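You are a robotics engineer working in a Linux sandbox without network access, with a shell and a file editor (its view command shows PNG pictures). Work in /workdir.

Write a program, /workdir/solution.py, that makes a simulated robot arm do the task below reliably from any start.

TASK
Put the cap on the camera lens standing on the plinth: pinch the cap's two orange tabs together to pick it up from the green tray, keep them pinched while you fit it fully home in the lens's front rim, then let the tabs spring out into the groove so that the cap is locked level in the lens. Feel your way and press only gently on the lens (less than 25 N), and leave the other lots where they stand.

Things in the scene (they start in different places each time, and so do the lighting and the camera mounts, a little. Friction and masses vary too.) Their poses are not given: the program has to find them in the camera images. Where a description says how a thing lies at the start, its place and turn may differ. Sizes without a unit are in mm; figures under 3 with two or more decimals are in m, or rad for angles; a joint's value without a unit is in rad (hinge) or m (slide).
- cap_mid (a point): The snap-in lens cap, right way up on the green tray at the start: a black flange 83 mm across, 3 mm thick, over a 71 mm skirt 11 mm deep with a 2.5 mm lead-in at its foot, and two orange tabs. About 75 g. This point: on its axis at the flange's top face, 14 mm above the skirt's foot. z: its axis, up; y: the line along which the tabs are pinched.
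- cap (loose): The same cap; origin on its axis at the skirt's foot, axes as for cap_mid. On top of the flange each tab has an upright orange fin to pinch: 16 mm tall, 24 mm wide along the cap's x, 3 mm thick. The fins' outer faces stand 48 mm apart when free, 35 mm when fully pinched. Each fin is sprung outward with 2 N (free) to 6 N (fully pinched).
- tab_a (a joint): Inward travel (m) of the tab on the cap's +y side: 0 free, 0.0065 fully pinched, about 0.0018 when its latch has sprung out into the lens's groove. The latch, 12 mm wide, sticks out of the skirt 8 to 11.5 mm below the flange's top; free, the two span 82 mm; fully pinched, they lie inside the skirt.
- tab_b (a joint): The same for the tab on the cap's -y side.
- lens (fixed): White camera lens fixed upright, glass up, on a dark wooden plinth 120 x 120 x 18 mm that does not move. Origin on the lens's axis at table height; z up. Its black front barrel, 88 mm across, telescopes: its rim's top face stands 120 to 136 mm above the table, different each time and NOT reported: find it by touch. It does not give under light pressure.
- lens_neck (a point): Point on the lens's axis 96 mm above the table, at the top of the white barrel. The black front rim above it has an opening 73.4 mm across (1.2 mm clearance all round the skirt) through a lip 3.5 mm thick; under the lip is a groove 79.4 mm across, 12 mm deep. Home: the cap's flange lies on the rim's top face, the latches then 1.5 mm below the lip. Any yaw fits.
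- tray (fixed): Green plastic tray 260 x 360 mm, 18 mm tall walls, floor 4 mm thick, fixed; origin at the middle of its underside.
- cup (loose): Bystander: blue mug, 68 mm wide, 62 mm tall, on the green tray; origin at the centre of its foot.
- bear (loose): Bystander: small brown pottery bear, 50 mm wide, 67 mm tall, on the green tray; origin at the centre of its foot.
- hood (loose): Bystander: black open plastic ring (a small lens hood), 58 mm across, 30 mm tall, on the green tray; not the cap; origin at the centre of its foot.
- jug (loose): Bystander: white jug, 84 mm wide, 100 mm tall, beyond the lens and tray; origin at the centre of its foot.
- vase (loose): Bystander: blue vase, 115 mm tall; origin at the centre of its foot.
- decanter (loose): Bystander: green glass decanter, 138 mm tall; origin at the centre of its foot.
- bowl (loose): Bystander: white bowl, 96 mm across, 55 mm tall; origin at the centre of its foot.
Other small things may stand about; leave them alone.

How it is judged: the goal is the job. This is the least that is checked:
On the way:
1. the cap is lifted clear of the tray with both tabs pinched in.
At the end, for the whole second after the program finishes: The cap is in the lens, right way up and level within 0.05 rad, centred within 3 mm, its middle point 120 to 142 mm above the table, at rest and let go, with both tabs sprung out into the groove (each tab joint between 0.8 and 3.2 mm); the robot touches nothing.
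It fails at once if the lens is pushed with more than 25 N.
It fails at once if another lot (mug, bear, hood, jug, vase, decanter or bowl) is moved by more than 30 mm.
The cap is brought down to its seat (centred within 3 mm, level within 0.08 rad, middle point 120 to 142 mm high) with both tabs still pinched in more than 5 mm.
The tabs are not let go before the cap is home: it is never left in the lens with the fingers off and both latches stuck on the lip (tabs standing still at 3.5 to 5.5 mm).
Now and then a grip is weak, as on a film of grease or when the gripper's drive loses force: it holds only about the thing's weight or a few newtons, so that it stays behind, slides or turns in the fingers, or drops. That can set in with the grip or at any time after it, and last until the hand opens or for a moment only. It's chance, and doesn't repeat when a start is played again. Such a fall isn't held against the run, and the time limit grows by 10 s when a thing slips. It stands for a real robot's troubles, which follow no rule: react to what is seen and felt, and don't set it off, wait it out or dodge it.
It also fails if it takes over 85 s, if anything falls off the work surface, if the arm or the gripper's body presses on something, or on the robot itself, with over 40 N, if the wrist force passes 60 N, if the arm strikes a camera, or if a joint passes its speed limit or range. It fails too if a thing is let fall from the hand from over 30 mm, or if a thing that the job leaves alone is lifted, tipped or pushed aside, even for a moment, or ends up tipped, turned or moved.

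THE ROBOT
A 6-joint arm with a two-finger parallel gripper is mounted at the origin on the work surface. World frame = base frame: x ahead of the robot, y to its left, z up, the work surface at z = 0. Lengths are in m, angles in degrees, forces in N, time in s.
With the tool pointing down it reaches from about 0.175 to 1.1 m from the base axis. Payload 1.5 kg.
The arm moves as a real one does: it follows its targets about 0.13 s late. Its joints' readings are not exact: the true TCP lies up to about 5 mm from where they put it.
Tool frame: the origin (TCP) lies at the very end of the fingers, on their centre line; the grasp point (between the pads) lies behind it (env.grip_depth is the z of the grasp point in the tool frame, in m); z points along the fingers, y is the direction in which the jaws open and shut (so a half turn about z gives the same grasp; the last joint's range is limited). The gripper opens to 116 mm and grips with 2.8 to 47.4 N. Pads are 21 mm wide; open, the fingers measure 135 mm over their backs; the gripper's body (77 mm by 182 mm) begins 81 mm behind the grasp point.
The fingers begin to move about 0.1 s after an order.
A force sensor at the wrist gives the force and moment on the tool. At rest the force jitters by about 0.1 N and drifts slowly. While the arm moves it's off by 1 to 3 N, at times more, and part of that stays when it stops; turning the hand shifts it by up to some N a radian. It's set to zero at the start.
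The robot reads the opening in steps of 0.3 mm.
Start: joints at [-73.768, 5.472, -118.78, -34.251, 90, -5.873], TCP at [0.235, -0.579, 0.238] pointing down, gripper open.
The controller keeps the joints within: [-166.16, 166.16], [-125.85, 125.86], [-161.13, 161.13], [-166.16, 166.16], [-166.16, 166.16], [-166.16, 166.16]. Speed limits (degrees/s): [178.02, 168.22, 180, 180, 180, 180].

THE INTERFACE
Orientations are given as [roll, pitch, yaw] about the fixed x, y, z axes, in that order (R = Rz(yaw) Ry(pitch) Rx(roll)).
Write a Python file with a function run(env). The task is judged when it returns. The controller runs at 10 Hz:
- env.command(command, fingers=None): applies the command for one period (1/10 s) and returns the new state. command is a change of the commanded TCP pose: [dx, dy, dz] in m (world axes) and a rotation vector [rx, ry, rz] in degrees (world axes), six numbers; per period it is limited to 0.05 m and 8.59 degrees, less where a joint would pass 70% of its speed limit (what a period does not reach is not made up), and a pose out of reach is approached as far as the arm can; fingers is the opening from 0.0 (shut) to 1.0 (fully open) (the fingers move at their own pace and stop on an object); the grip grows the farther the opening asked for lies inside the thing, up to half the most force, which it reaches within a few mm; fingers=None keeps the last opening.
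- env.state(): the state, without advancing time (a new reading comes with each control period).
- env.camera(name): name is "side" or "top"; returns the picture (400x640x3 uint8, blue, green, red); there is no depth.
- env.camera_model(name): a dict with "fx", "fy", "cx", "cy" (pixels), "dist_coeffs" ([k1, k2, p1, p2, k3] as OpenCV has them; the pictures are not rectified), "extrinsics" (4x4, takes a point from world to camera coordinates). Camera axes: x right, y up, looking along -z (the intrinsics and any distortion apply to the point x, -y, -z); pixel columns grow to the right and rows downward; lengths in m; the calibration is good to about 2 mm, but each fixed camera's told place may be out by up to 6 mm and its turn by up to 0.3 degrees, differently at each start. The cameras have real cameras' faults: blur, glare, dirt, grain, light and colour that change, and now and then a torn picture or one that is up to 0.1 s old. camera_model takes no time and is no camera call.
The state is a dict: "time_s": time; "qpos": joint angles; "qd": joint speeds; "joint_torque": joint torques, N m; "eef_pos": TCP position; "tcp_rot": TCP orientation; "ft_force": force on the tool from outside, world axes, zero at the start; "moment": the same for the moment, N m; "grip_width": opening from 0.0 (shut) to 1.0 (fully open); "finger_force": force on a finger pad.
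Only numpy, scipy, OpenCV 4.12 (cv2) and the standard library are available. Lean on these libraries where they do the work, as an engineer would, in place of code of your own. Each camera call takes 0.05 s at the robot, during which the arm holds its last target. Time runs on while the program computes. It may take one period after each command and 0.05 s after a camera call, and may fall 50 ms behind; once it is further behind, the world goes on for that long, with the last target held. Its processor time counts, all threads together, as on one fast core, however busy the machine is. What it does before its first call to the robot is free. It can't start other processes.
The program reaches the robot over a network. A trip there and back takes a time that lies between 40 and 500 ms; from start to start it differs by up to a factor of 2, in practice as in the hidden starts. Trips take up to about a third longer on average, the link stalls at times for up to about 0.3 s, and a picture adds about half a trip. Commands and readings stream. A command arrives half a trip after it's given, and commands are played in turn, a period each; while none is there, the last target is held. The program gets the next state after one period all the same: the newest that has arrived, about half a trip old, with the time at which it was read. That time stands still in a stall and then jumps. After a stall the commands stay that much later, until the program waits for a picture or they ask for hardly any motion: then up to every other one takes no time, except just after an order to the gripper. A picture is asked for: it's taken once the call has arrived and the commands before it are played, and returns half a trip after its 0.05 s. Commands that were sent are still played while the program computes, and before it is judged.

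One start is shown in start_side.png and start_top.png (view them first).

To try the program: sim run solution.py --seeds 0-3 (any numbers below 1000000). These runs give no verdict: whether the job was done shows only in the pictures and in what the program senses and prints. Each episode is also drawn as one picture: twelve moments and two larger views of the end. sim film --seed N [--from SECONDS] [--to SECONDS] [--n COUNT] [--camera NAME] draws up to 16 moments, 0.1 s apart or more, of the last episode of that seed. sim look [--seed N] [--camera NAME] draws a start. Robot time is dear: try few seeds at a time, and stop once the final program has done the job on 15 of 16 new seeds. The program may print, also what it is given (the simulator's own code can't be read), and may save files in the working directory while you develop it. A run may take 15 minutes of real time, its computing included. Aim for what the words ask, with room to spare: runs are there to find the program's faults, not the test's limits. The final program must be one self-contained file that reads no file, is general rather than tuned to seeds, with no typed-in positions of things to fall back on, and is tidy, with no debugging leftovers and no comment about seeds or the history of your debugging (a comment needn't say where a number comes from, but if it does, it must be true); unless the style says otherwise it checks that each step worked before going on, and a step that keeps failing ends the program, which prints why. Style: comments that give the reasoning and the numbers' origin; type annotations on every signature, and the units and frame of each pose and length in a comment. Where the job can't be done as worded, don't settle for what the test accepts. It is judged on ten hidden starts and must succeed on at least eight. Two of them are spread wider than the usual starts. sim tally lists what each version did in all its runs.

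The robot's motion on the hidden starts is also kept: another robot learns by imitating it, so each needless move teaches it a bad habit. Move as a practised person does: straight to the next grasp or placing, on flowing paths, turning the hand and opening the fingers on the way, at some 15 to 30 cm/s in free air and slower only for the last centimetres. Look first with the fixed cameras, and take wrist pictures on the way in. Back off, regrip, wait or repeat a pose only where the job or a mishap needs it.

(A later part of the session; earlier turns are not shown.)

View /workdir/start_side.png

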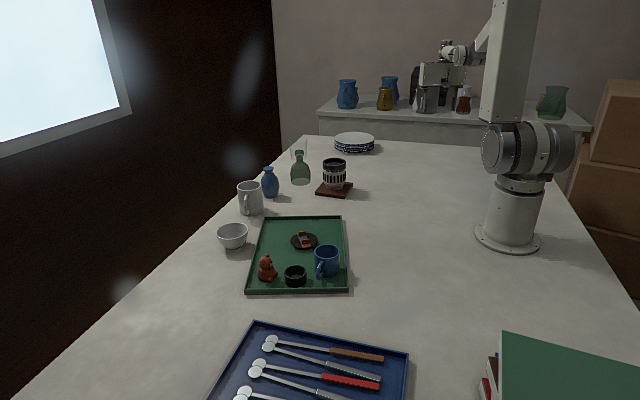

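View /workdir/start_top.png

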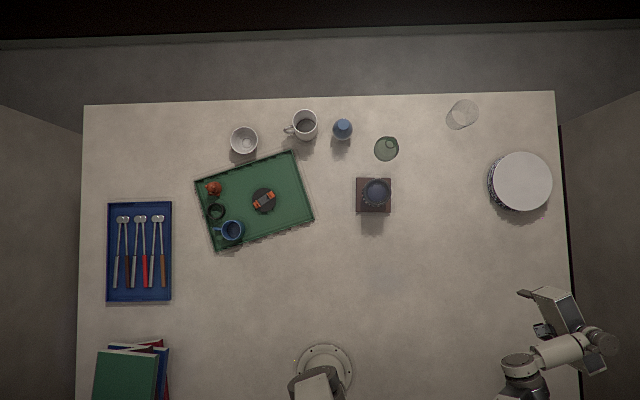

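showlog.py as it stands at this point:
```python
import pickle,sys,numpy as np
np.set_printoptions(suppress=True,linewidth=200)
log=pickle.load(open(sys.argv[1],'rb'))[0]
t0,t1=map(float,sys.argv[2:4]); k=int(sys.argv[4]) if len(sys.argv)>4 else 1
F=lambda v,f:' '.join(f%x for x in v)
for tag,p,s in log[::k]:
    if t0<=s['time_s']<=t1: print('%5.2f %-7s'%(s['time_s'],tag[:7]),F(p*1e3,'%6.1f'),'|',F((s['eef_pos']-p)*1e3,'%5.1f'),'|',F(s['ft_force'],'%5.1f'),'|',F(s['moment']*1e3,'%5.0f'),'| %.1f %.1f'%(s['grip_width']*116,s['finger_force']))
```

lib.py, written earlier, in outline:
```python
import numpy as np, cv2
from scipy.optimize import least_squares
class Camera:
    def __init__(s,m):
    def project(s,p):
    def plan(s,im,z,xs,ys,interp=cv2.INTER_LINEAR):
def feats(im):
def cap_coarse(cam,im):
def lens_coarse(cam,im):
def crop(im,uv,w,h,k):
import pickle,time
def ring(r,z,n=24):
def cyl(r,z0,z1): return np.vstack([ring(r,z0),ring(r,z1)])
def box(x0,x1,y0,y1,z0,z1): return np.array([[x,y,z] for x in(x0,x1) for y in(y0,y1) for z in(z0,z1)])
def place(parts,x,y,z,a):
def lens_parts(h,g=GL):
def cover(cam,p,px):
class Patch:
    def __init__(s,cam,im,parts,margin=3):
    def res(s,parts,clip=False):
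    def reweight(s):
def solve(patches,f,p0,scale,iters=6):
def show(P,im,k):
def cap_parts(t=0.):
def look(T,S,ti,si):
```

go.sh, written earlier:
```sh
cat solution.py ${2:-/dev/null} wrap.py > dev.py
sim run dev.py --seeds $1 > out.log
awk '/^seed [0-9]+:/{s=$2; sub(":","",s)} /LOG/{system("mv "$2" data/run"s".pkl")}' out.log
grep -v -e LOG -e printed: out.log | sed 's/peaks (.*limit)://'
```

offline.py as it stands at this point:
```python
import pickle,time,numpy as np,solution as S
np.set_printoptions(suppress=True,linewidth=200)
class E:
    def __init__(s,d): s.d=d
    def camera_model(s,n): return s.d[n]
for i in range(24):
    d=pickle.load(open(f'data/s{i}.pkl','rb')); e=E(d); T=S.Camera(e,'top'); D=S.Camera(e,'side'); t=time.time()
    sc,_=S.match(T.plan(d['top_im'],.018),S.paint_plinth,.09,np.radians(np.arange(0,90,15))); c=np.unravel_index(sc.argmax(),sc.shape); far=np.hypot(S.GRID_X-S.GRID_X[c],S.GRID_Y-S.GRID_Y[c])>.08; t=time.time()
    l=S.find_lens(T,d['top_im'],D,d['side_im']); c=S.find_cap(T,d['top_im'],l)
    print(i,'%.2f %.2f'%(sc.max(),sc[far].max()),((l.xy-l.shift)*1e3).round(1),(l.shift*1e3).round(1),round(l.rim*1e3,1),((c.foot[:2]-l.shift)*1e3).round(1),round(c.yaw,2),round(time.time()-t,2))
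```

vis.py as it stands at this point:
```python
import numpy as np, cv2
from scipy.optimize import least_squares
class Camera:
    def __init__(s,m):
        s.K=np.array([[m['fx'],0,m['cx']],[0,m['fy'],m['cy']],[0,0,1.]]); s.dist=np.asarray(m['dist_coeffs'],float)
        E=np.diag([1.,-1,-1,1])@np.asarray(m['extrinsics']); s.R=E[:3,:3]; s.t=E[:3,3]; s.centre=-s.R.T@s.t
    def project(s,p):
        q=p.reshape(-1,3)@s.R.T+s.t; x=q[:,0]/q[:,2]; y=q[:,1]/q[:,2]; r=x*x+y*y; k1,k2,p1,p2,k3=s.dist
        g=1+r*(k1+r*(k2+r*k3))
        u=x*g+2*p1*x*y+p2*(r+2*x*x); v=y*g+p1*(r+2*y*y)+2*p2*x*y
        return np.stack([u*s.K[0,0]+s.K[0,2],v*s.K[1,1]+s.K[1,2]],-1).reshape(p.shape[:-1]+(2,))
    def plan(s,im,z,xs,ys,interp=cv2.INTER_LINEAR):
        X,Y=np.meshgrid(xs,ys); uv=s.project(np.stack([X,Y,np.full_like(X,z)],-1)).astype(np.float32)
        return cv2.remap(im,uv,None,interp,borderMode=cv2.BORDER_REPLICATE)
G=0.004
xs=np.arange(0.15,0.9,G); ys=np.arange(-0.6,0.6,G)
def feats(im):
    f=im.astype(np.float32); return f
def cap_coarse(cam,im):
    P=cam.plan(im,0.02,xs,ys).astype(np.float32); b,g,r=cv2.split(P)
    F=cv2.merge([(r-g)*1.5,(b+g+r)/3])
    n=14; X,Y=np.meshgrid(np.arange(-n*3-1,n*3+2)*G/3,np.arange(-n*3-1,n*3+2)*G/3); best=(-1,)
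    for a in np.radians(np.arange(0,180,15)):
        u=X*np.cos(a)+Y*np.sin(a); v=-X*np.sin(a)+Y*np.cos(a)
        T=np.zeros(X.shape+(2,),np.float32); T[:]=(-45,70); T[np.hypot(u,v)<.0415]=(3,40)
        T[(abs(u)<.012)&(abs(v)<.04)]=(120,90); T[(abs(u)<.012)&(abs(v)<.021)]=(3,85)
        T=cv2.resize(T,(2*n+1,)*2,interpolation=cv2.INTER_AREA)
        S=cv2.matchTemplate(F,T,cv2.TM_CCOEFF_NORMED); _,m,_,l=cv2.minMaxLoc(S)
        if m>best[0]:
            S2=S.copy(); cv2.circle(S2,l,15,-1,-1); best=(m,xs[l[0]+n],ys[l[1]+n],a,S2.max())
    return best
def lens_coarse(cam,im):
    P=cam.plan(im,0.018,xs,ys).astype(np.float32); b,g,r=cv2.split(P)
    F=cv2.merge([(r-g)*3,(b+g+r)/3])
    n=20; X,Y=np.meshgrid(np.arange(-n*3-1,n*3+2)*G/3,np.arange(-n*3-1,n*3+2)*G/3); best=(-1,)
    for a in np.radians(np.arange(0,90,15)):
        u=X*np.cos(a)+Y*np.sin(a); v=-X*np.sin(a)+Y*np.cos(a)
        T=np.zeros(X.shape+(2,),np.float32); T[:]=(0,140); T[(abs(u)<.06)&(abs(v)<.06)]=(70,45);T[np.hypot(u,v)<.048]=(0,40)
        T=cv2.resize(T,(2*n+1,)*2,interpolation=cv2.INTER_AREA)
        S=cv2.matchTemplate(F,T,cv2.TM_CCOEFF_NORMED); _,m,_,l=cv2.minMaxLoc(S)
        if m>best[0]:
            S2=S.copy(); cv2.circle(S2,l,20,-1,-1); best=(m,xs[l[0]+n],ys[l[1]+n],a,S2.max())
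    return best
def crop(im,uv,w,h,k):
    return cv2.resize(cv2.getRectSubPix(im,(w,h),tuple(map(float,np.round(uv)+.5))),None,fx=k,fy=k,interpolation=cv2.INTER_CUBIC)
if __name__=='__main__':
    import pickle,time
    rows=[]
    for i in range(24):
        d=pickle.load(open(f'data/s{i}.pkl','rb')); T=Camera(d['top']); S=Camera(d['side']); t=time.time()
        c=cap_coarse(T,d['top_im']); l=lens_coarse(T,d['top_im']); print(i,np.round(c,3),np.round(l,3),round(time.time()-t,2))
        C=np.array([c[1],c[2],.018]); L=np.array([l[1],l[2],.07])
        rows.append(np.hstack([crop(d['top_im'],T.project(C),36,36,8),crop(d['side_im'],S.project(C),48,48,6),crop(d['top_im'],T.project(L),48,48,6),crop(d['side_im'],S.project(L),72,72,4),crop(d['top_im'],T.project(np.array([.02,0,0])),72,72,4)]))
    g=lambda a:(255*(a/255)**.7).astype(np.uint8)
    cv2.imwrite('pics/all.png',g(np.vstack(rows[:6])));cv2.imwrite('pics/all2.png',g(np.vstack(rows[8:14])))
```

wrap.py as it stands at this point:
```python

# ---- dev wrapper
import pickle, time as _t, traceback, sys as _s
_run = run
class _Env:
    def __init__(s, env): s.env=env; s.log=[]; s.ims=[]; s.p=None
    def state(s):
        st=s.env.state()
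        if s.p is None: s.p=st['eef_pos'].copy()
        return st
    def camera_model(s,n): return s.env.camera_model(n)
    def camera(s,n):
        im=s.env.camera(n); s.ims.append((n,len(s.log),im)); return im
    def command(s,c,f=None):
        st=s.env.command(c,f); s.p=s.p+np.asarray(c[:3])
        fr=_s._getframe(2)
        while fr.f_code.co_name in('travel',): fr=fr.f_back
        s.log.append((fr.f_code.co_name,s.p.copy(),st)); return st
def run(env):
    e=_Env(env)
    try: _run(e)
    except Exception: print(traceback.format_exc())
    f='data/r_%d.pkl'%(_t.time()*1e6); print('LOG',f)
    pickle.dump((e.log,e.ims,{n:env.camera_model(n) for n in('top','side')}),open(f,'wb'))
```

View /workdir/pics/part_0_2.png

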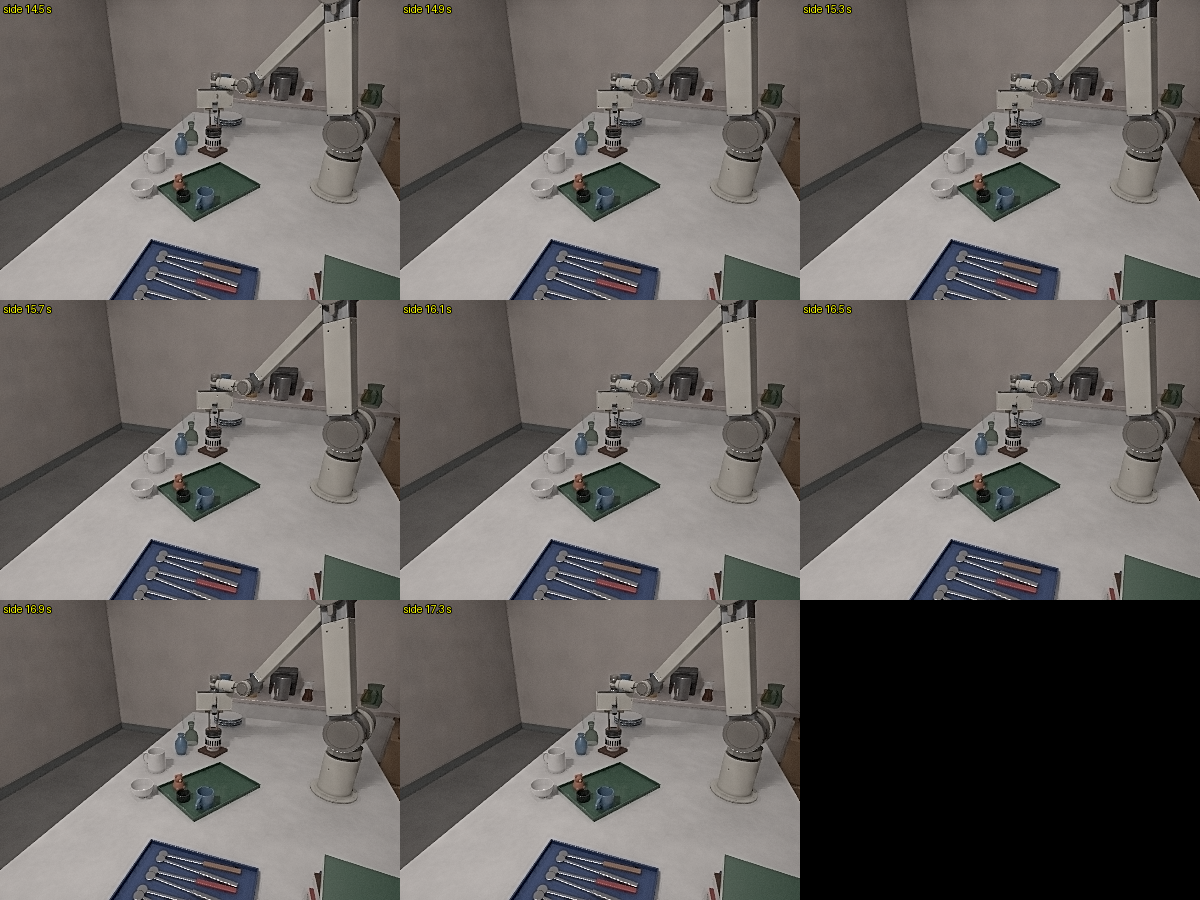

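```bash
cd /workdir; cat > exp2.py <<'E'
def run(env):
    a=Arm(env); a.travel([np.array([.5,-.25,.25]),np.array([.5,-.25,.21])],[.03])
    def w(n):
        for i in range(n): a.step()
    w(6)
    for d in ([0,1.5,0],[0,-3,0],[2,0,0],[-3,0,0],[0,0,1.5],[0,0,-2],[4,4,3]):
        a.step(np.array(d)*1e-3); w(7)
    for i in range(16): a.step(-UP*.0003)
    for i in range(12): a.step(-UP*.0003+np.array([0,-.0015*(i==0),0]))
    for i in range(12): a.step(-UP*.0003+np.array([-.0015*(i==0),0,0]))
E
sed -i 's/except Exception: print(traceback.format_exc())/except BaseException: print(traceback.format_exc()[-600:])/' wrap.py
bash go.sh 3 exp2.py; python3 showlog.py data/run3.pkl 2 30 | cut -c1-56
python3 -c "
from lib import *
import pickle
o=[]
for i,xy in((1,(.52,.28)),(19,(.398,.285)),(22,(.536,.355)),(0,(.576,-.279)),(21,(.564,-.27)),(18,(.585,.177))):
  d=pickle.load(open(f'data/s{i}.pkl','rb'));S=Camera(d['side']); o.append(crop(d['side_im'],S.project(np.array([*xy,.09])),60,60,10))
cv2.imwrite('pics/all.png',(255*(np.vstack([np.hstack(o[:3]),np.hstack(o[3:])])/255)**.6).astype(np.uint8))"
```

View /workdir/pics/all.png

```text
seed 3: ran (13.69 s)
   {'wrist_N': 1.15, 'joint_speed': 0.16}
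seed 3 drawn, picture: /workdir/pics/film_31_3.png
1 run
 2.02 run      500.0 -250.0  210.0 |  -3.7  -2.4  29.2 |
 2.12 w        500.0 -250.0  210.0 |   1.8  -0.2  17.3 |
 2.23 w        500.0 -250.0  210.0 |   0.7   0.5   6.0 |
 2.33 w        500.0 -250.0  210.0 |  -0.0   1.0   1.2 |
 2.42 w        500.0 -250.0  210.0 |   0.4   0.7   1.1 |
 2.52 w        500.0 -250.0  210.0 |   0.4   0.6   1.2 |
 2.62 w        500.0 -250.0  210.0 |   0.4   0.6   1.2 |
 2.73 run      500.0 -248.5  210.0 |   0.4  -0.9   1.2 |
 2.82 w        500.0 -248.5  210.0 |   0.4  -0.9   1.0 |
 2.92 w        500.0 -248.5  210.0 |   0.4  -0.9   0.8 |
 3.02 w        500.0 -248.5  210.0 |   0.4  -0.9   0.8 |
 3.12 w        500.0 -248.5  210.0 |   0.4  -0.9   0.8 |
 3.23 w        500.0 -248.5  210.0 |   0.4  -0.9   0.8 |
 3.33 w        500.0 -248.5  210.0 |   0.4  -0.9   0.8 |
 3.42 w        500.0 -248.5  210.0 |   0.4  -0.9   0.8 |
 3.52 run      500.0 -251.5  210.0 |   0.4   2.1   0.7 |
 3.62 w        500.0 -251.5  210.0 |  -0.1   2.4   0.2 |
 3.73 w        500.0 -251.5  210.0 |  -0.2   2.4   0.1 |
 3.82 w        500.0 -251.5  210.0 |  -0.6   1.6   0.1 |
 3.92 w        500.0 -251.5  210.0 |  -0.9   1.0   0.1 |
 4.02 w        500.0 -251.5  210.0 |  -1.0   0.8   0.1 |
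 4.12 w        500.0 -251.5  210.0 |  -1.1   0.7  -0.2 |
 4.22 w        500.0 -251.5  210.0 |  -1.2   0.6  -0.7 |
 4.33 run      502.0 -251.5  210.0 |  -3.3   0.6  -0.9 |
 4.42 w        502.0 -251.5  210.0 |  -3.2   0.3  -0.8 |
 4.52 w        502.0 -251.5  210.0 |  -2.3  -0.2  -0.0 |
 4.62 w        502.0 -251.5  210.0 |  -0.9  -1.2   0.6 |
 4.72 w        502.0 -251.5  210.0 |  -0.4  -1.5   0.7 |
 4.82 w        502.0 -251.5  210.0 |  -0.4  -1.5   0.7 |
 4.92 w        502.0 -251.5  210.0 |  -0.4  -1.5   0.7 |
 5.03 w        502.0 -251.5  210.0 |  -0.4  -1.5   0.7 |
 5.12 run      499.0 -251.5  210.0 |   2.6  -1.5   0.7 |
 5.22 w        499.0 -251.5  210.0 |   2.6  -1.5   0.7 |
 5.33 w        499.0 -251.5  210.0 |   2.6  -1.5   0.7 |
 5.42 w        499.0 -251.5  210.0 |   2.6  -1.5   0.7 |
 5.53 w        499.0 -251.5  210.0 |   2.7  -1.6   1.5 |
 5.62 w        499.0 -251.5  210.0 |   2.6  -1.5   2.1 |
 5.72 w        499.0 -251.5  210.0 |   1.6  -0.8   1.7 |
 5.82 w        499.0 -251.5  210.0 |   0.9  -0.4   1.1 |
 5.92 run      499.0 -251.5  211.5 |   0.7  -0.2  -0.5 |
 6.02 w        499.0 -251.5  211.5 |   0.6  -0.1  -0.5 |
 6.12 w        499.0 -251.5  211.5 |   0.6  -0.1  -0.3 |
 6.22 w        499.0 -251.5  211.5 |   0.7  -0.2   0.7 |
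 6.33 w        499.0 -251.5  211.5 |   0.7  -0.2   1.0 |
 6.42 w        499.0 -251.5  211.5 |   0.7  -0.2   1.0 |
 6.52 w        499.0 -251.5  211.5 |   0.6  -0.2   1.0 |
 6.62 w        499.0 -251.5  211.5 |   0.2   0.1   0.7 |
 6.71 run      499.0 -251.5  209.5 |   0.2   0.1   2.6 |
 6.82 w        499.0 -251.5  209.5 |   0.1   0.2   2.5 |
 6.92 w        499.0 -251.5  209.5 |  -0.1  -0.0   2.5 |
 7.02 w        499.0 -251.5  209.5 |  -0.2  -0.4   2.5 |
 7.12 w        499.0 -251.5  209.5 |  -0.2  -0.4   2.5 |
 7.22 w        499.0 -251.5  209.5 |  -0.2  -0.4   2.5 |
 7.32 w        499.0 -251.5  209.5 |   0.2  -0.6   2.5 |
 7.42 w        499.0 -251.5  209.5 |   0.2  -0.7   1.9 |
 7.53 run      503.0 -247.5  212.5 |  -3.7  -4.7  -1.5 |
 7.62 w        503.0 -247.5  212.5 |  -3.6  -4.7  -1.7 |
 7.72 w        503.0 -247.5  212.5 |  -3.6  -4.7  -1.7 |
 7.82 w        503.0 -247.5  212.5 |  -3.0  -3.4  -1.7 |
 7.92 w        503.0 -247.5  212.5 |  -2.7  -1.6  -2.1 |
 8.03 w        503.0 -247.5  212.5 |  -2.4  -0.6  -2.1 |
 8.12 w        503.0 -247.5  212.5 |  -1.2  -0.6  -1.0 |
 8.22 w        503.0 -247.5  212.5 |  -0.5  -0.6  -0.3 |
 8.32 run      503.0 -247.5  212.2 |  -0.2  -0.5   0.3 |
 8.43 run      503.0 -247.5  211.9 |  -0.1  -0.4   0.7 |
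 8.53 run      503.0 -247.5  211.6 |   0.0  -0.4   1.0 |
 8.62 run      503.0 -247.5  211.3 |   0.0  -0.3   1.3 |
 8.72 run      503.0 -247.5  211.0 |   0.0  -0.3   1.6 |
 8.82 run      503.0 -247.5  210.7 |   0.0  -0.3   1.9 |
 8.93 run      503.0 -247.5  210.4 |   0.0  -0.3   2.2 |
 9.03 run      503.0 -247.5  210.1 |   0.0  -0.3   2.5 |
 9.12 run      503.0 -247.5  209.8 |   0.0  -0.3   2.8 |
 9.22 run      503.0 -247.5  209.5 |   0.5  -0.7   3.2 |
 9.32 run      503.0 -247.5  209.2 |   0.7  -0.8   2.9 |
 9.41 run      503.0 -247.5  208.9 |   0.9  -0.9   2.9 |
 9.52 run      503.0 -247.5  208.6 |   1.1  -1.1   3.0 |
 9.62 run      503.0 -247.5  208.3 |   1.3  -1.2   3.1 |
 9.72 run      503.0 -247.5  208.0 |   1.4  -1.3   3.3 |
 9.82 run      503.0 -247.5  207.7 |   1.6  -1.4   3.4 |
 9.93 run      503.0 -249.0  207.4 |   1.0   0.5   2.7 |
10.03 run      503.0 -249.0  207.1 |   0.4   0.9   2.0 |
10.12 run      503.0 -249.0  206.8 |   0.4   0.9   1.8 |
10.22 run      503.0 -249.0  206.5 |   0.4   0.9   1.4 |
10.32 run      503.0 -249.0  206.2 |   0.5   0.8   1.4 |
10.42 run      503.0 -249.0  205.9 |   0.7   0.7   1.6 |
10.52 run      503.0 -249.0  205.6 |   0.8   0.6   1.8 |
10.62 run      503.0 -249.0  205.3 |   0.9   0.6   1.9 |
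10.72 run      503.0 -249.0  205.0 |   1.1   0.5   2.1 |
10.82 run      503.0 -249.0  204.7 |   1.0   0.5   2.0 |
10.92 run      503.0 -249.0  204.4 |   0.5   0.5   1.6 |
11.03 run      503.0 -249.0  204.1 |   0.2   0.0   1.5 |
11.12 run      501.5 -249.0  203.8 |   1.7  -0.3   1.6 |
11.22 run      501.5 -249.0  203.5 |   1.6  -0.4   1.7 |
11.32 run      501.5 -249.0  203.2 |   1.4  -0.5   1.6 |
11.43 run      501.5 -249.0  202.9 |   0.2  -0.4   0.8 |
11.52 run      501.5 -249.0  202.6 |  -0.2  -0.3   0.7 |
11.62 run      501.5 -249.0  202.3 |   0.0  -0.4   1.1 |
11.72 run      501.5 -249.0  202.0 |   0.2  -0.5   1.5 |
11.82 run      501.5 -249.0  201.7 |   0.3  -0.6   2.0 |
11.92 run      501.5 -249.0  201.4 |   0.5  -0.7   2.4 |
12.03 run      501.5 -249.0  201.1 |   0.2  -0.5   2.3 |
12.12 run      501.5 -249.0  200.8 |   0.0  -0.4   2.3 |
12.22 run      501.5 -249.0  200.5 |   0.1  -0.5   2.0 |
```

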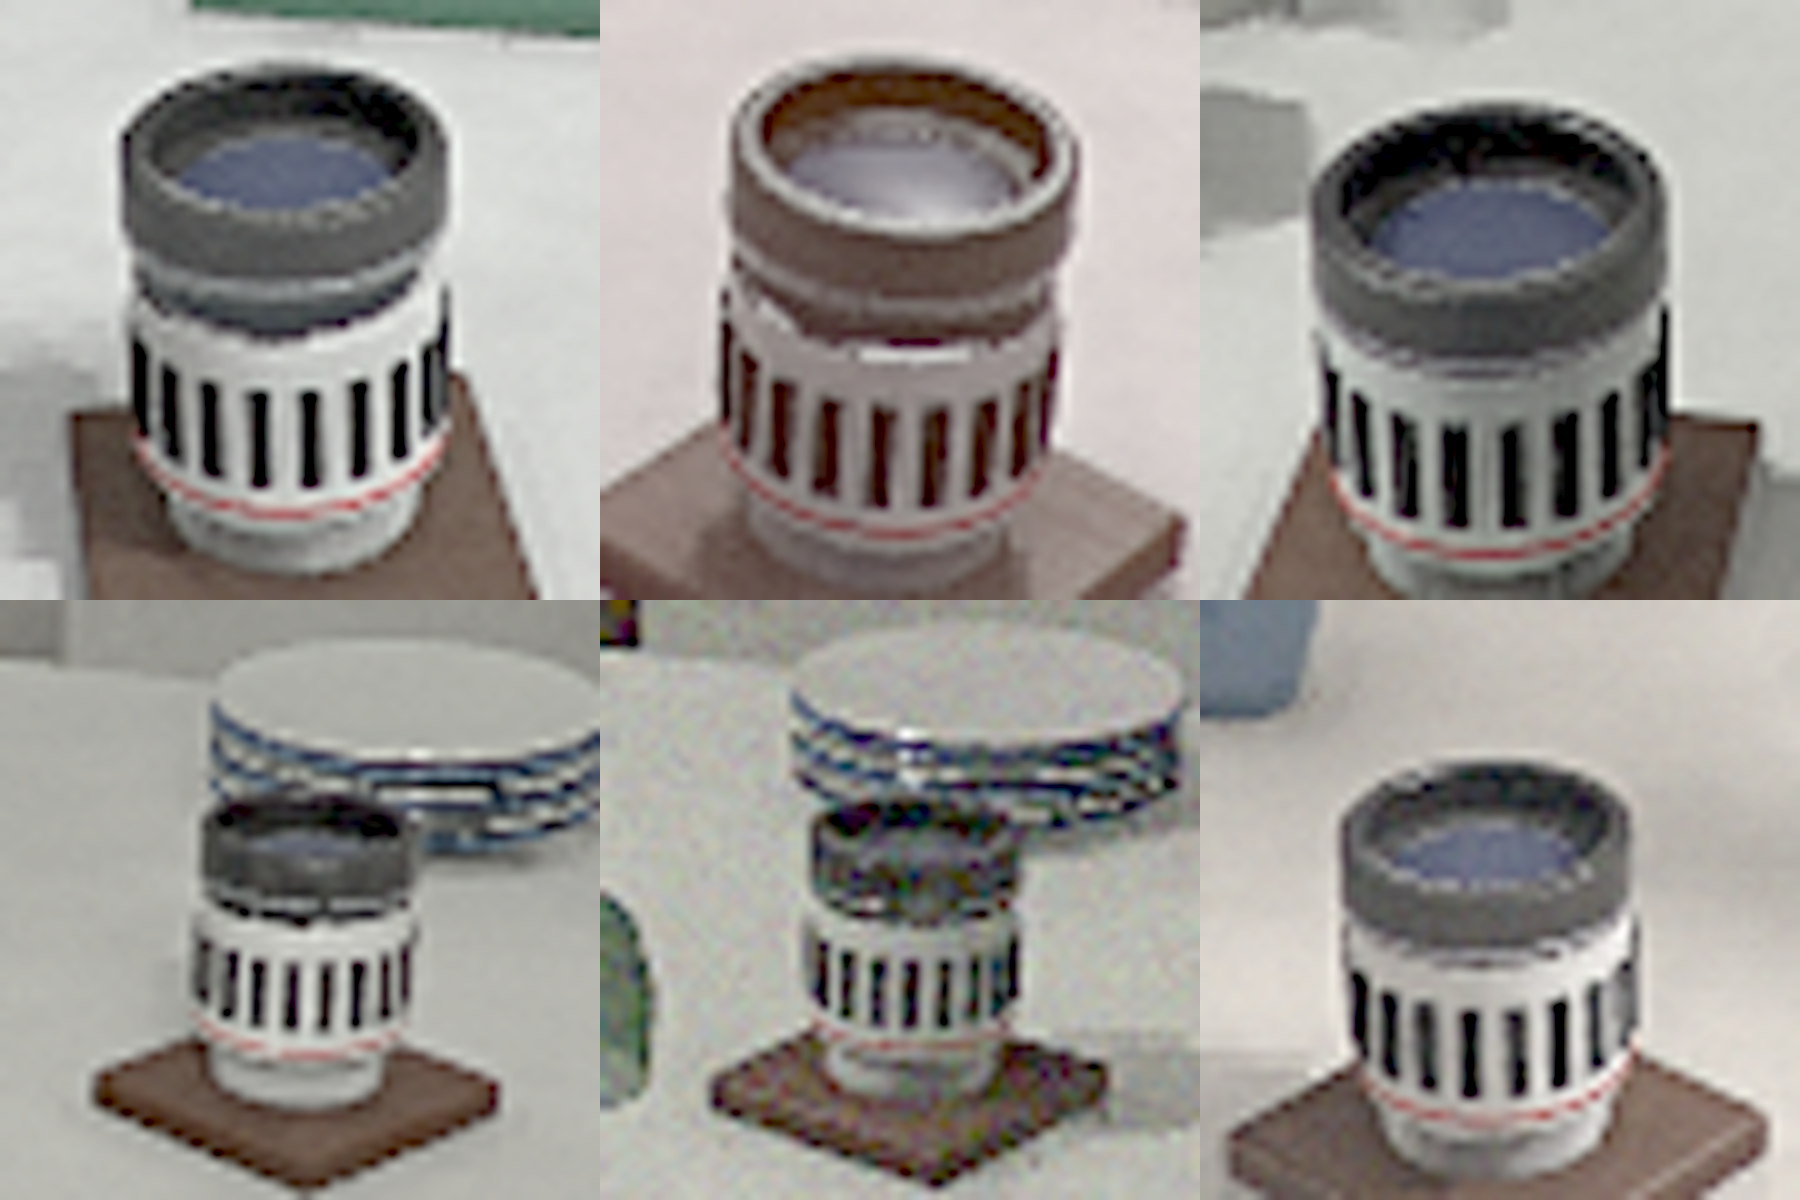

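```bash
cd /workdir; cat > wrap.py <<'E'

# ---- dev wrapper
import pickle, time as _t, traceback, sys as _s
_run = run
class _Env:
    def __init__(s, env):
        s.env=env; s.n=0; s.p=None; f='data/r_%d.pkl'%(_t.time()*1e6); print('LOG',f); s.f=open(f,'wb',buffering=0)
        s.put('m',{n:env.camera_model(n) for n in('top','side')})
    def put(s,k,v): s.f.write(pickle.dumps((k,v)))
    def state(s):
        st=s.env.state()
        if s.p is None: s.p=st['eef_pos'].copy()
        return st
    def camera_model(s,n): return s.env.camera_model(n)
    def camera(s,n):
        im=s.env.camera(n); s.put('i',(n,s.n,im)); return im
    def command(s,c,f=None):
        st=s.env.command(c,f); s.p=s.p+np.asarray(c[:3]); s.n+=1
        fr=_s._getframe(2)
        while fr.f_code.co_name in('travel',): fr=fr.f_back
        s.put('l',(fr.f_code.co_name,s.p.copy(),st)); return st
def run(env):
    e=_Env(env)
    try: _run(e)
    except Exception: print(traceback.format_exc()[-500:])
E
cat > ld.py <<'E'
import pickle
def load(f):
    d={'l':[],'i':[],'m':[]}; h=open(f,'rb')
    try:
        while 1: k,v=pickle.load(h); d[k].append(v)
    except EOFError: return d['l'],d['i'],d['m'][0]
E
sed -i "s/^log=.*/from ld import load; log=load(sys.argv[1])[0]/" showlog.py; mv data/run0.pkl data/old0.pkl; mv data/run1.pkl data/old1.pkl
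bash go.sh 2 snap.py; python3 showlog.py data/run2.pkl 6.5 8.2;python3 showlog.py data/run2.pkl 12 30
```

```text
seed 2: ran (20.05 s, 0.53 s of it while the program computed)
   {'wrist_N': 52.31, 'joint_speed': 0.27}
    Lens(xy=array([ 0.59828292, -0.18965612]), rim=0.12745449471199422, shift=array([0.00124536, 0.00137189])) Cap(foot=array([0.47816218, 0.13403175, 0.004     ]), yaw=np.float64(1.9325754693875095))
    home [-5.1 -2.3 -7.7] 0.016355835450227063 -69.27158201358168
    False
seed 2 drawn, picture: /workdir/pics/film_32_2.png
1 run
 6.57 feel_do  478.2  134.0   18.0 |   0.0  -0.3   2.5 |  -0.5   0.1   0.5 |    54    49     4 | 52.9 0.4
 6.67 feel_do  478.2  134.0   17.5 |   0.6  -0.4   2.9 |  -1.6  -0.3   4.4 |    51   179     4 | 52.9 2.2
 6.77 pick     478.2  134.0   19.5 |   1.2  -0.4   0.9 |  -1.7  -0.4   7.4 |     1   267    11 | 52.9 3.8
 6.87 set_fin  478.2  134.0   19.5 |   1.8  -0.3   0.8 |  -2.6  -0.8  10.9 |   -16   412    16 | 52.9 5.3
 6.97 set_fin  478.2  134.0   19.5 |   2.3  -0.2   0.8 |  -3.9  -0.7  15.3 |  -100   937   -11 | 52.9 7.6
 7.07 set_fin  478.2  134.0   19.5 |   2.4  -0.3   0.8 |  -3.4  -1.5  13.6 |  -228   802    -1 | 48.8 7.4
 7.17 set_fin  478.2  134.0   19.5 |   2.4  -0.3   0.8 |  -1.0  -0.3  11.5 |   -70   285     5 | 35.7 9.5
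 7.27 set_fin  478.2  134.0   19.5 |   2.5  -0.3   0.9 |  -3.6  -1.0  17.5 |  -212   768    -5 | 34.1 23.9
 7.37 set_fin  478.2  134.0   19.5 |   2.5  -0.3   0.9 |  -3.8  -1.0  17.6 |  -208   782    -8 | 34.1 23.9
 7.46 carry    478.2  134.0   22.3 |   2.5  -0.3  -2.0 |  -3.7  -0.7  17.7 |  -214   772    -3 | 34.1 23.9
 7.57 carry    478.2  134.0   30.8 |   2.5  -0.3 -10.4 |  -3.8  -0.9  17.6 |  -212   777     6 | 34.1 23.9
 7.67 carry    478.2  134.0   44.8 |   2.5  -0.3 -24.5 |  -3.7  -0.9  17.6 |  -219   786     1 | 34.1 23.9
 7.77 carry    478.2  134.0   64.5 |   1.8  -0.4 -43.9 |   0.1   0.1  -0.1 |    26  -110    -7 | 34.1 23.7
 7.87 carry    478.2  134.0   89.8 |   0.4  -0.6 -65.5 |  -0.7  -0.1  -1.8 |     0    -4     5 | 34.1 23.7
 7.97 carry    478.4  133.3  116.9 |   1.0   0.3 -80.7 |   0.1  -0.5  -1.2 |    11   -11    -0 | 34.1 23.7
 8.07 carry    480.8  127.0  143.1 |  -1.2   6.6 -90.0 |  -0.3   0.3  -0.7 |     8   -18     1 | 34.1 23.7
 8.17 carry    486.3  112.2  164.8 |  -8.6  21.1 -90.8 |   0.1  -0.8  -1.5 |     8    12     0 | 34.1 23.7
12.03 seat     598.3 -189.7  145.3 |   0.1  -0.7   2.6 |   0.2  -0.1  -0.7 |     3    10     5 | 34.1 23.7
12.12 seat     598.3 -189.7  144.8 |   0.2  -0.7   2.6 |  -0.3  -0.0   0.8 |    21    49     3 | 34.1 23.7
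12.22 seat     598.3 -189.7  144.4 |   0.5  -0.9   3.0 |  -0.5  -0.0   2.2 |    50    85     6 | 34.1 23.7
12.32 seat     597.7 -189.8  144.1 |   1.3  -0.8   3.1 |  -1.4   0.2   4.7 |    76   165    15 | 34.1 23.7
12.43 seat     597.1 -189.9  144.2 |   2.3  -0.9   2.9 |  -2.5   0.3   8.0 |   143   321    22 | 34.1 24.1
12.53 seat     596.5 -189.9  144.9 |   3.2  -1.0   2.2 |  -2.7   0.5   9.0 |   197   379    24 | 34.1 24.6
12.62 seat     595.9 -190.0  145.6 |   3.9  -1.0   1.4 |  -2.2   0.4   7.9 |   145   301     6 | 34.1 24.0
12.72 seat     595.3 -190.1  146.2 |   4.5  -0.9   0.8 |  -1.4  -0.3  10.4 |    40   101   -23 | 34.1 25.1
12.82 seat     594.7 -190.2  147.2 |   5.0  -0.8  -0.2 |  -1.0  -0.8  12.0 |   -56   -81   -51 | 34.1 25.8
12.93 seat     594.1 -190.3  148.2 |   5.6  -0.7  -1.3 |   0.2  -1.6  12.5 |  -187  -401   -78 | 34.1 26.1
13.03 seat     593.6 -190.5  149.2 |   6.0  -0.4  -2.2 |   2.5  -1.3   8.4 |  -189  -755   -29 | 34.1 24.3
13.12 seat     593.0 -190.7  149.9 |   5.8   0.1  -2.9 |   2.1   0.3   6.3 |    83  -636    -0 | 34.1 23.8
13.22 seat     592.4 -190.8  150.3 |   5.1   0.2  -3.2 |   1.4  -0.2   3.4 |    14  -417    -6 | 34.1 23.7
13.32 seat     591.8 -191.0  150.2 |   2.8   0.7  -3.4 |   0.2   0.1  -1.1 |    23    15     7 | 34.1 23.7
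13.43 seat     591.8 -191.0  149.7 |   0.9   0.7  -2.3 |  -0.1  -0.3  -0.9 |    -3     7     2 | 34.1 23.7
13.53 seat     591.8 -191.0  149.2 |   0.6   0.1   0.1 |   0.2  -0.0  -0.8 |    -1    -0     2 | 34.1 23.7
13.62 seat     591.8 -191.0  148.7 |   0.4  -0.3   1.8 |   0.1  -0.2  -0.7 |     4     4     1 | 34.1 23.7
13.73 seat     591.8 -191.0  148.2 |   0.1  -0.4   2.3 |   0.2   0.2  -0.9 |    15    14    -4 | 34.1 23.7
13.82 seat     591.8 -191.0  147.7 |  -0.1  -0.4   2.6 |   0.2  -0.3  -1.1 |    13     7     3 | 34.1 23.7
13.93 seat     591.8 -191.0  147.2 |  -0.2  -0.3   3.1 |   0.5   0.2  -1.1 |     9     0    11 | 34.1 23.7
14.03 seat     591.8 -191.0  146.7 |  -0.3  -0.3   3.5 |   0.2   0.0  -1.1 |     9    -5    -3 | 34.1 23.7
14.12 seat     591.8 -191.0  146.2 |  -0.4  -0.2   3.8 |   0.2   0.0  -1.2 |     6    -3     2 | 34.1 23.7
14.22 seat     591.8 -191.0  145.7 |  -0.2  -0.3   4.4 |   0.1  -0.1  -0.8 |    -6   -14     3 | 34.1 23.7
14.32 seat     591.8 -191.0  145.2 |   0.1  -0.5   4.2 |   0.2   0.2  -1.1 |     6    -6     1 | 34.1 23.7
14.43 seat     591.8 -191.0  144.7 |   0.0  -0.4   3.3 |   0.2  -0.2  -0.9 |     0     4    -3 | 34.1 23.7
14.53 seat     591.8 -191.0  144.2 |  -0.0  -0.4   2.8 |  -0.1   0.1  -1.1 |     4    -8     0 | 34.1 23.7
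14.62 seat     591.8 -191.0  143.7 |   0.0  -0.4   2.6 |  -0.0   0.0  -0.6 |    -1     5     0 | 34.1 23.7
14.72 seat     591.8 -191.0  143.2 |   0.1  -0.4   2.5 |   0.1  -0.2  -0.6 |     9    -5     1 | 34.1 23.7
14.82 seat     591.8 -191.0  142.7 |   0.1  -0.4   2.5 |  -0.1  -0.2  -0.9 |     3    -8    -6 | 34.1 23.7
14.93 seat     591.8 -191.0  142.2 |   0.1  -0.5   2.5 |  -0.1  -0.1  -0.9 |    -1    -1     4 | 34.1 23.7
15.03 seat     591.8 -191.0  141.7 |   0.2  -0.5   2.6 |   0.1  -0.1  -0.8 |   -14   -57     3 | 34.1 23.7
15.12 seat     591.8 -191.0  141.2 |   0.3  -0.5   2.7 |   0.3  -0.1  -0.5 |   -41   -88    -6 | 34.1 23.7
15.22 seat     591.8 -191.0  140.7 |   0.3  -0.5   2.7 |   0.6  -0.3  -0.7 |   -34  -118     5 | 34.1 23.7
15.32 seat     591.8 -191.0  140.2 |   0.3  -0.5   2.7 |   0.7  -0.1  -0.3 |   -60  -151    -3 | 34.1 23.7
15.43 seat     591.8 -191.0  139.7 |   0.3  -0.5   2.7 |   1.0  -0.3  -0.4 |   -73  -174    -5 | 34.1 23.7
15.53 seat     591.8 -191.0  139.2 |   0.3  -0.5   2.6 |   0.8  -0.5  -0.3 |   -95  -214    -1 | 34.1 23.7
15.62 seat     591.8 -191.0  138.7 |   0.3  -0.5   2.7 |   1.0  -0.4  -0.1 |  -108  -230    -1 | 34.1 23.7
15.72 seat     591.8 -191.0  138.2 |   0.3  -0.5   2.7 |   1.1  -0.7  -0.2 |  -110  -259    -5 | 34.1 23.7
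15.82 seat     591.8 -191.0  137.7 |   0.3  -0.5   2.7 |   1.3  -0.4  -0.2 |  -116  -282    -1 | 34.1 23.7
15.93 seat     591.8 -191.0  137.2 |   0.3  -0.5   2.7 |   1.4  -0.7  -0.0 |  -132  -300    -6 | 34.1 23.7
16.02 seat     591.8 -191.0  136.7 |   0.3  -0.5   2.6 |   1.4  -0.8  -0.0 |  -137  -324     1 | 34.1 23.7
16.12 seat     591.8 -191.0  136.2 |   0.3  -0.5   2.6 |   1.6  -0.7  -0.3 |  -144  -335     2 | 34.1 23.7
16.23 seat     591.8 -191.0  135.7 |   0.3  -0.5   2.6 |   1.6  -0.9   0.1 |  -142  -363     1 | 34.1 23.7
16.33 seat     591.8 -191.0  135.2 |   0.3  -0.5   2.6 |   1.9  -0.7  -0.0 |  -158  -395     1 | 34.1 23.7
16.43 seat     591.8 -191.0  134.7 |   0.2  -0.5   2.6 |   2.2  -0.8  -0.1 |  -166  -398     1 | 34.1 23.7
16.52 seat     591.8 -191.0  134.2 |   0.2  -0.5   2.6 |   2.1  -1.0  -0.1 |  -168  -426    -4 | 34.1 23.7
16.62 seat     591.8 -191.0  133.7 |   0.3  -0.5   2.7 |   0.6  -0.3   1.3 |   -96  -268     3 | 34.1 23.7
16.73 seat     591.8 -191.0  133.3 |   0.4  -0.6   2.8 |  -1.7   0.4   5.4 |    96   173    10 | 34.1 23.7
16.82 seat     591.8 -191.0  133.5 |   0.7  -0.7   2.6 |  -2.7   0.8   8.1 |   182   355     5 | 34.1 23.7
16.93 seat     591.8 -191.0  134.2 |   1.1  -0.9   1.9 |  -3.2   1.0  10.9 |   265   550    -4 | 34.1 23.7
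17.02 seat     591.8 -191.0  135.2 |   1.4  -1.0   0.9 |  -3.5   1.3  12.4 |   310   680    -2 | 34.1 23.7
17.12 set_fin  591.8 -191.0  135.2 |   1.4  -1.0   0.9 |  -3.4   1.3  12.1 |   317   684   -11 | 34.1 23.7
17.23 set_fin  591.8 -191.0  135.2 |   1.4  -1.0   0.9 |  -3.4   1.6  12.5 |   312   683     7 | 34.1 23.7
17.32 set_fin  591.8 -191.0  135.2 |   1.4  -1.0   0.9 |  -3.5   1.5  12.3 |   310   681     0 | 34.1 23.7
17.43 set_fin  591.8 -191.0  135.2 |   1.1  -1.4   0.8 | -10.8   0.8  14.4 |   357  1950    16 | 40.4 10.6
17.52 set_fin  591.8 -191.0  135.2 |   0.8  -1.9   0.8 | -19.8   1.0  23.4 |   434  3678   154 | 45.1 13.4
17.62 set_fin  591.8 -191.0  135.2 |   0.6  -2.1   0.8 | -27.9   3.6  31.5 |  1114  5355   292 | 45.7 16.9
17.73 set_fin  591.8 -191.0  135.2 |   0.6  -2.1   0.8 | -28.8   4.0  32.0 |  1180  5505   304 | 45.7 17.2
17.82 release  591.8 -191.0  135.2 |   0.6  -2.1   0.8 | -28.7   4.2  31.8 |  1177  5519   299 | 45.7 17.2
17.92 run      591.8 -191.0  137.6 |   0.6  -2.1  -1.6 | -28.9   3.8  32.2 |  1167  5523   302 | 45.7 17.2
18.02 run      591.8 -191.0  144.8 |   0.6  -2.1  -8.8 | -28.7   4.1  32.0 |  1178  5525   305 | 45.7 17.2
18.12 run      591.8 -191.0  156.8 |   0.6  -2.1 -20.8 | -28.2   3.7  32.5 |  1110  5379   297 | 45.7 17.4
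18.23 run      591.8 -191.0  173.6 |  -0.3  -2.7 -37.4 | -13.5  -7.5  13.2 | -1206  2322   -46 | 51.0 7.0
18.32 run      591.8 -191.0  185.6 |  -1.9  -0.8 -48.4 |   0.5  -0.2  -0.2 |    -4   -27    -3 | 61.7 0.0
18.43 run      591.8 -191.0  192.8 |  -5.1   0.8 -49.1 |  -0.3   0.1  -0.6 |    16     9    -9 | 63.8 0.0
18.52 run      591.8 -191.0  195.2 |  -5.0   0.9 -36.1 |   0.1   0.9  -1.4 |     7     2     5 | 63.8 0.0
```

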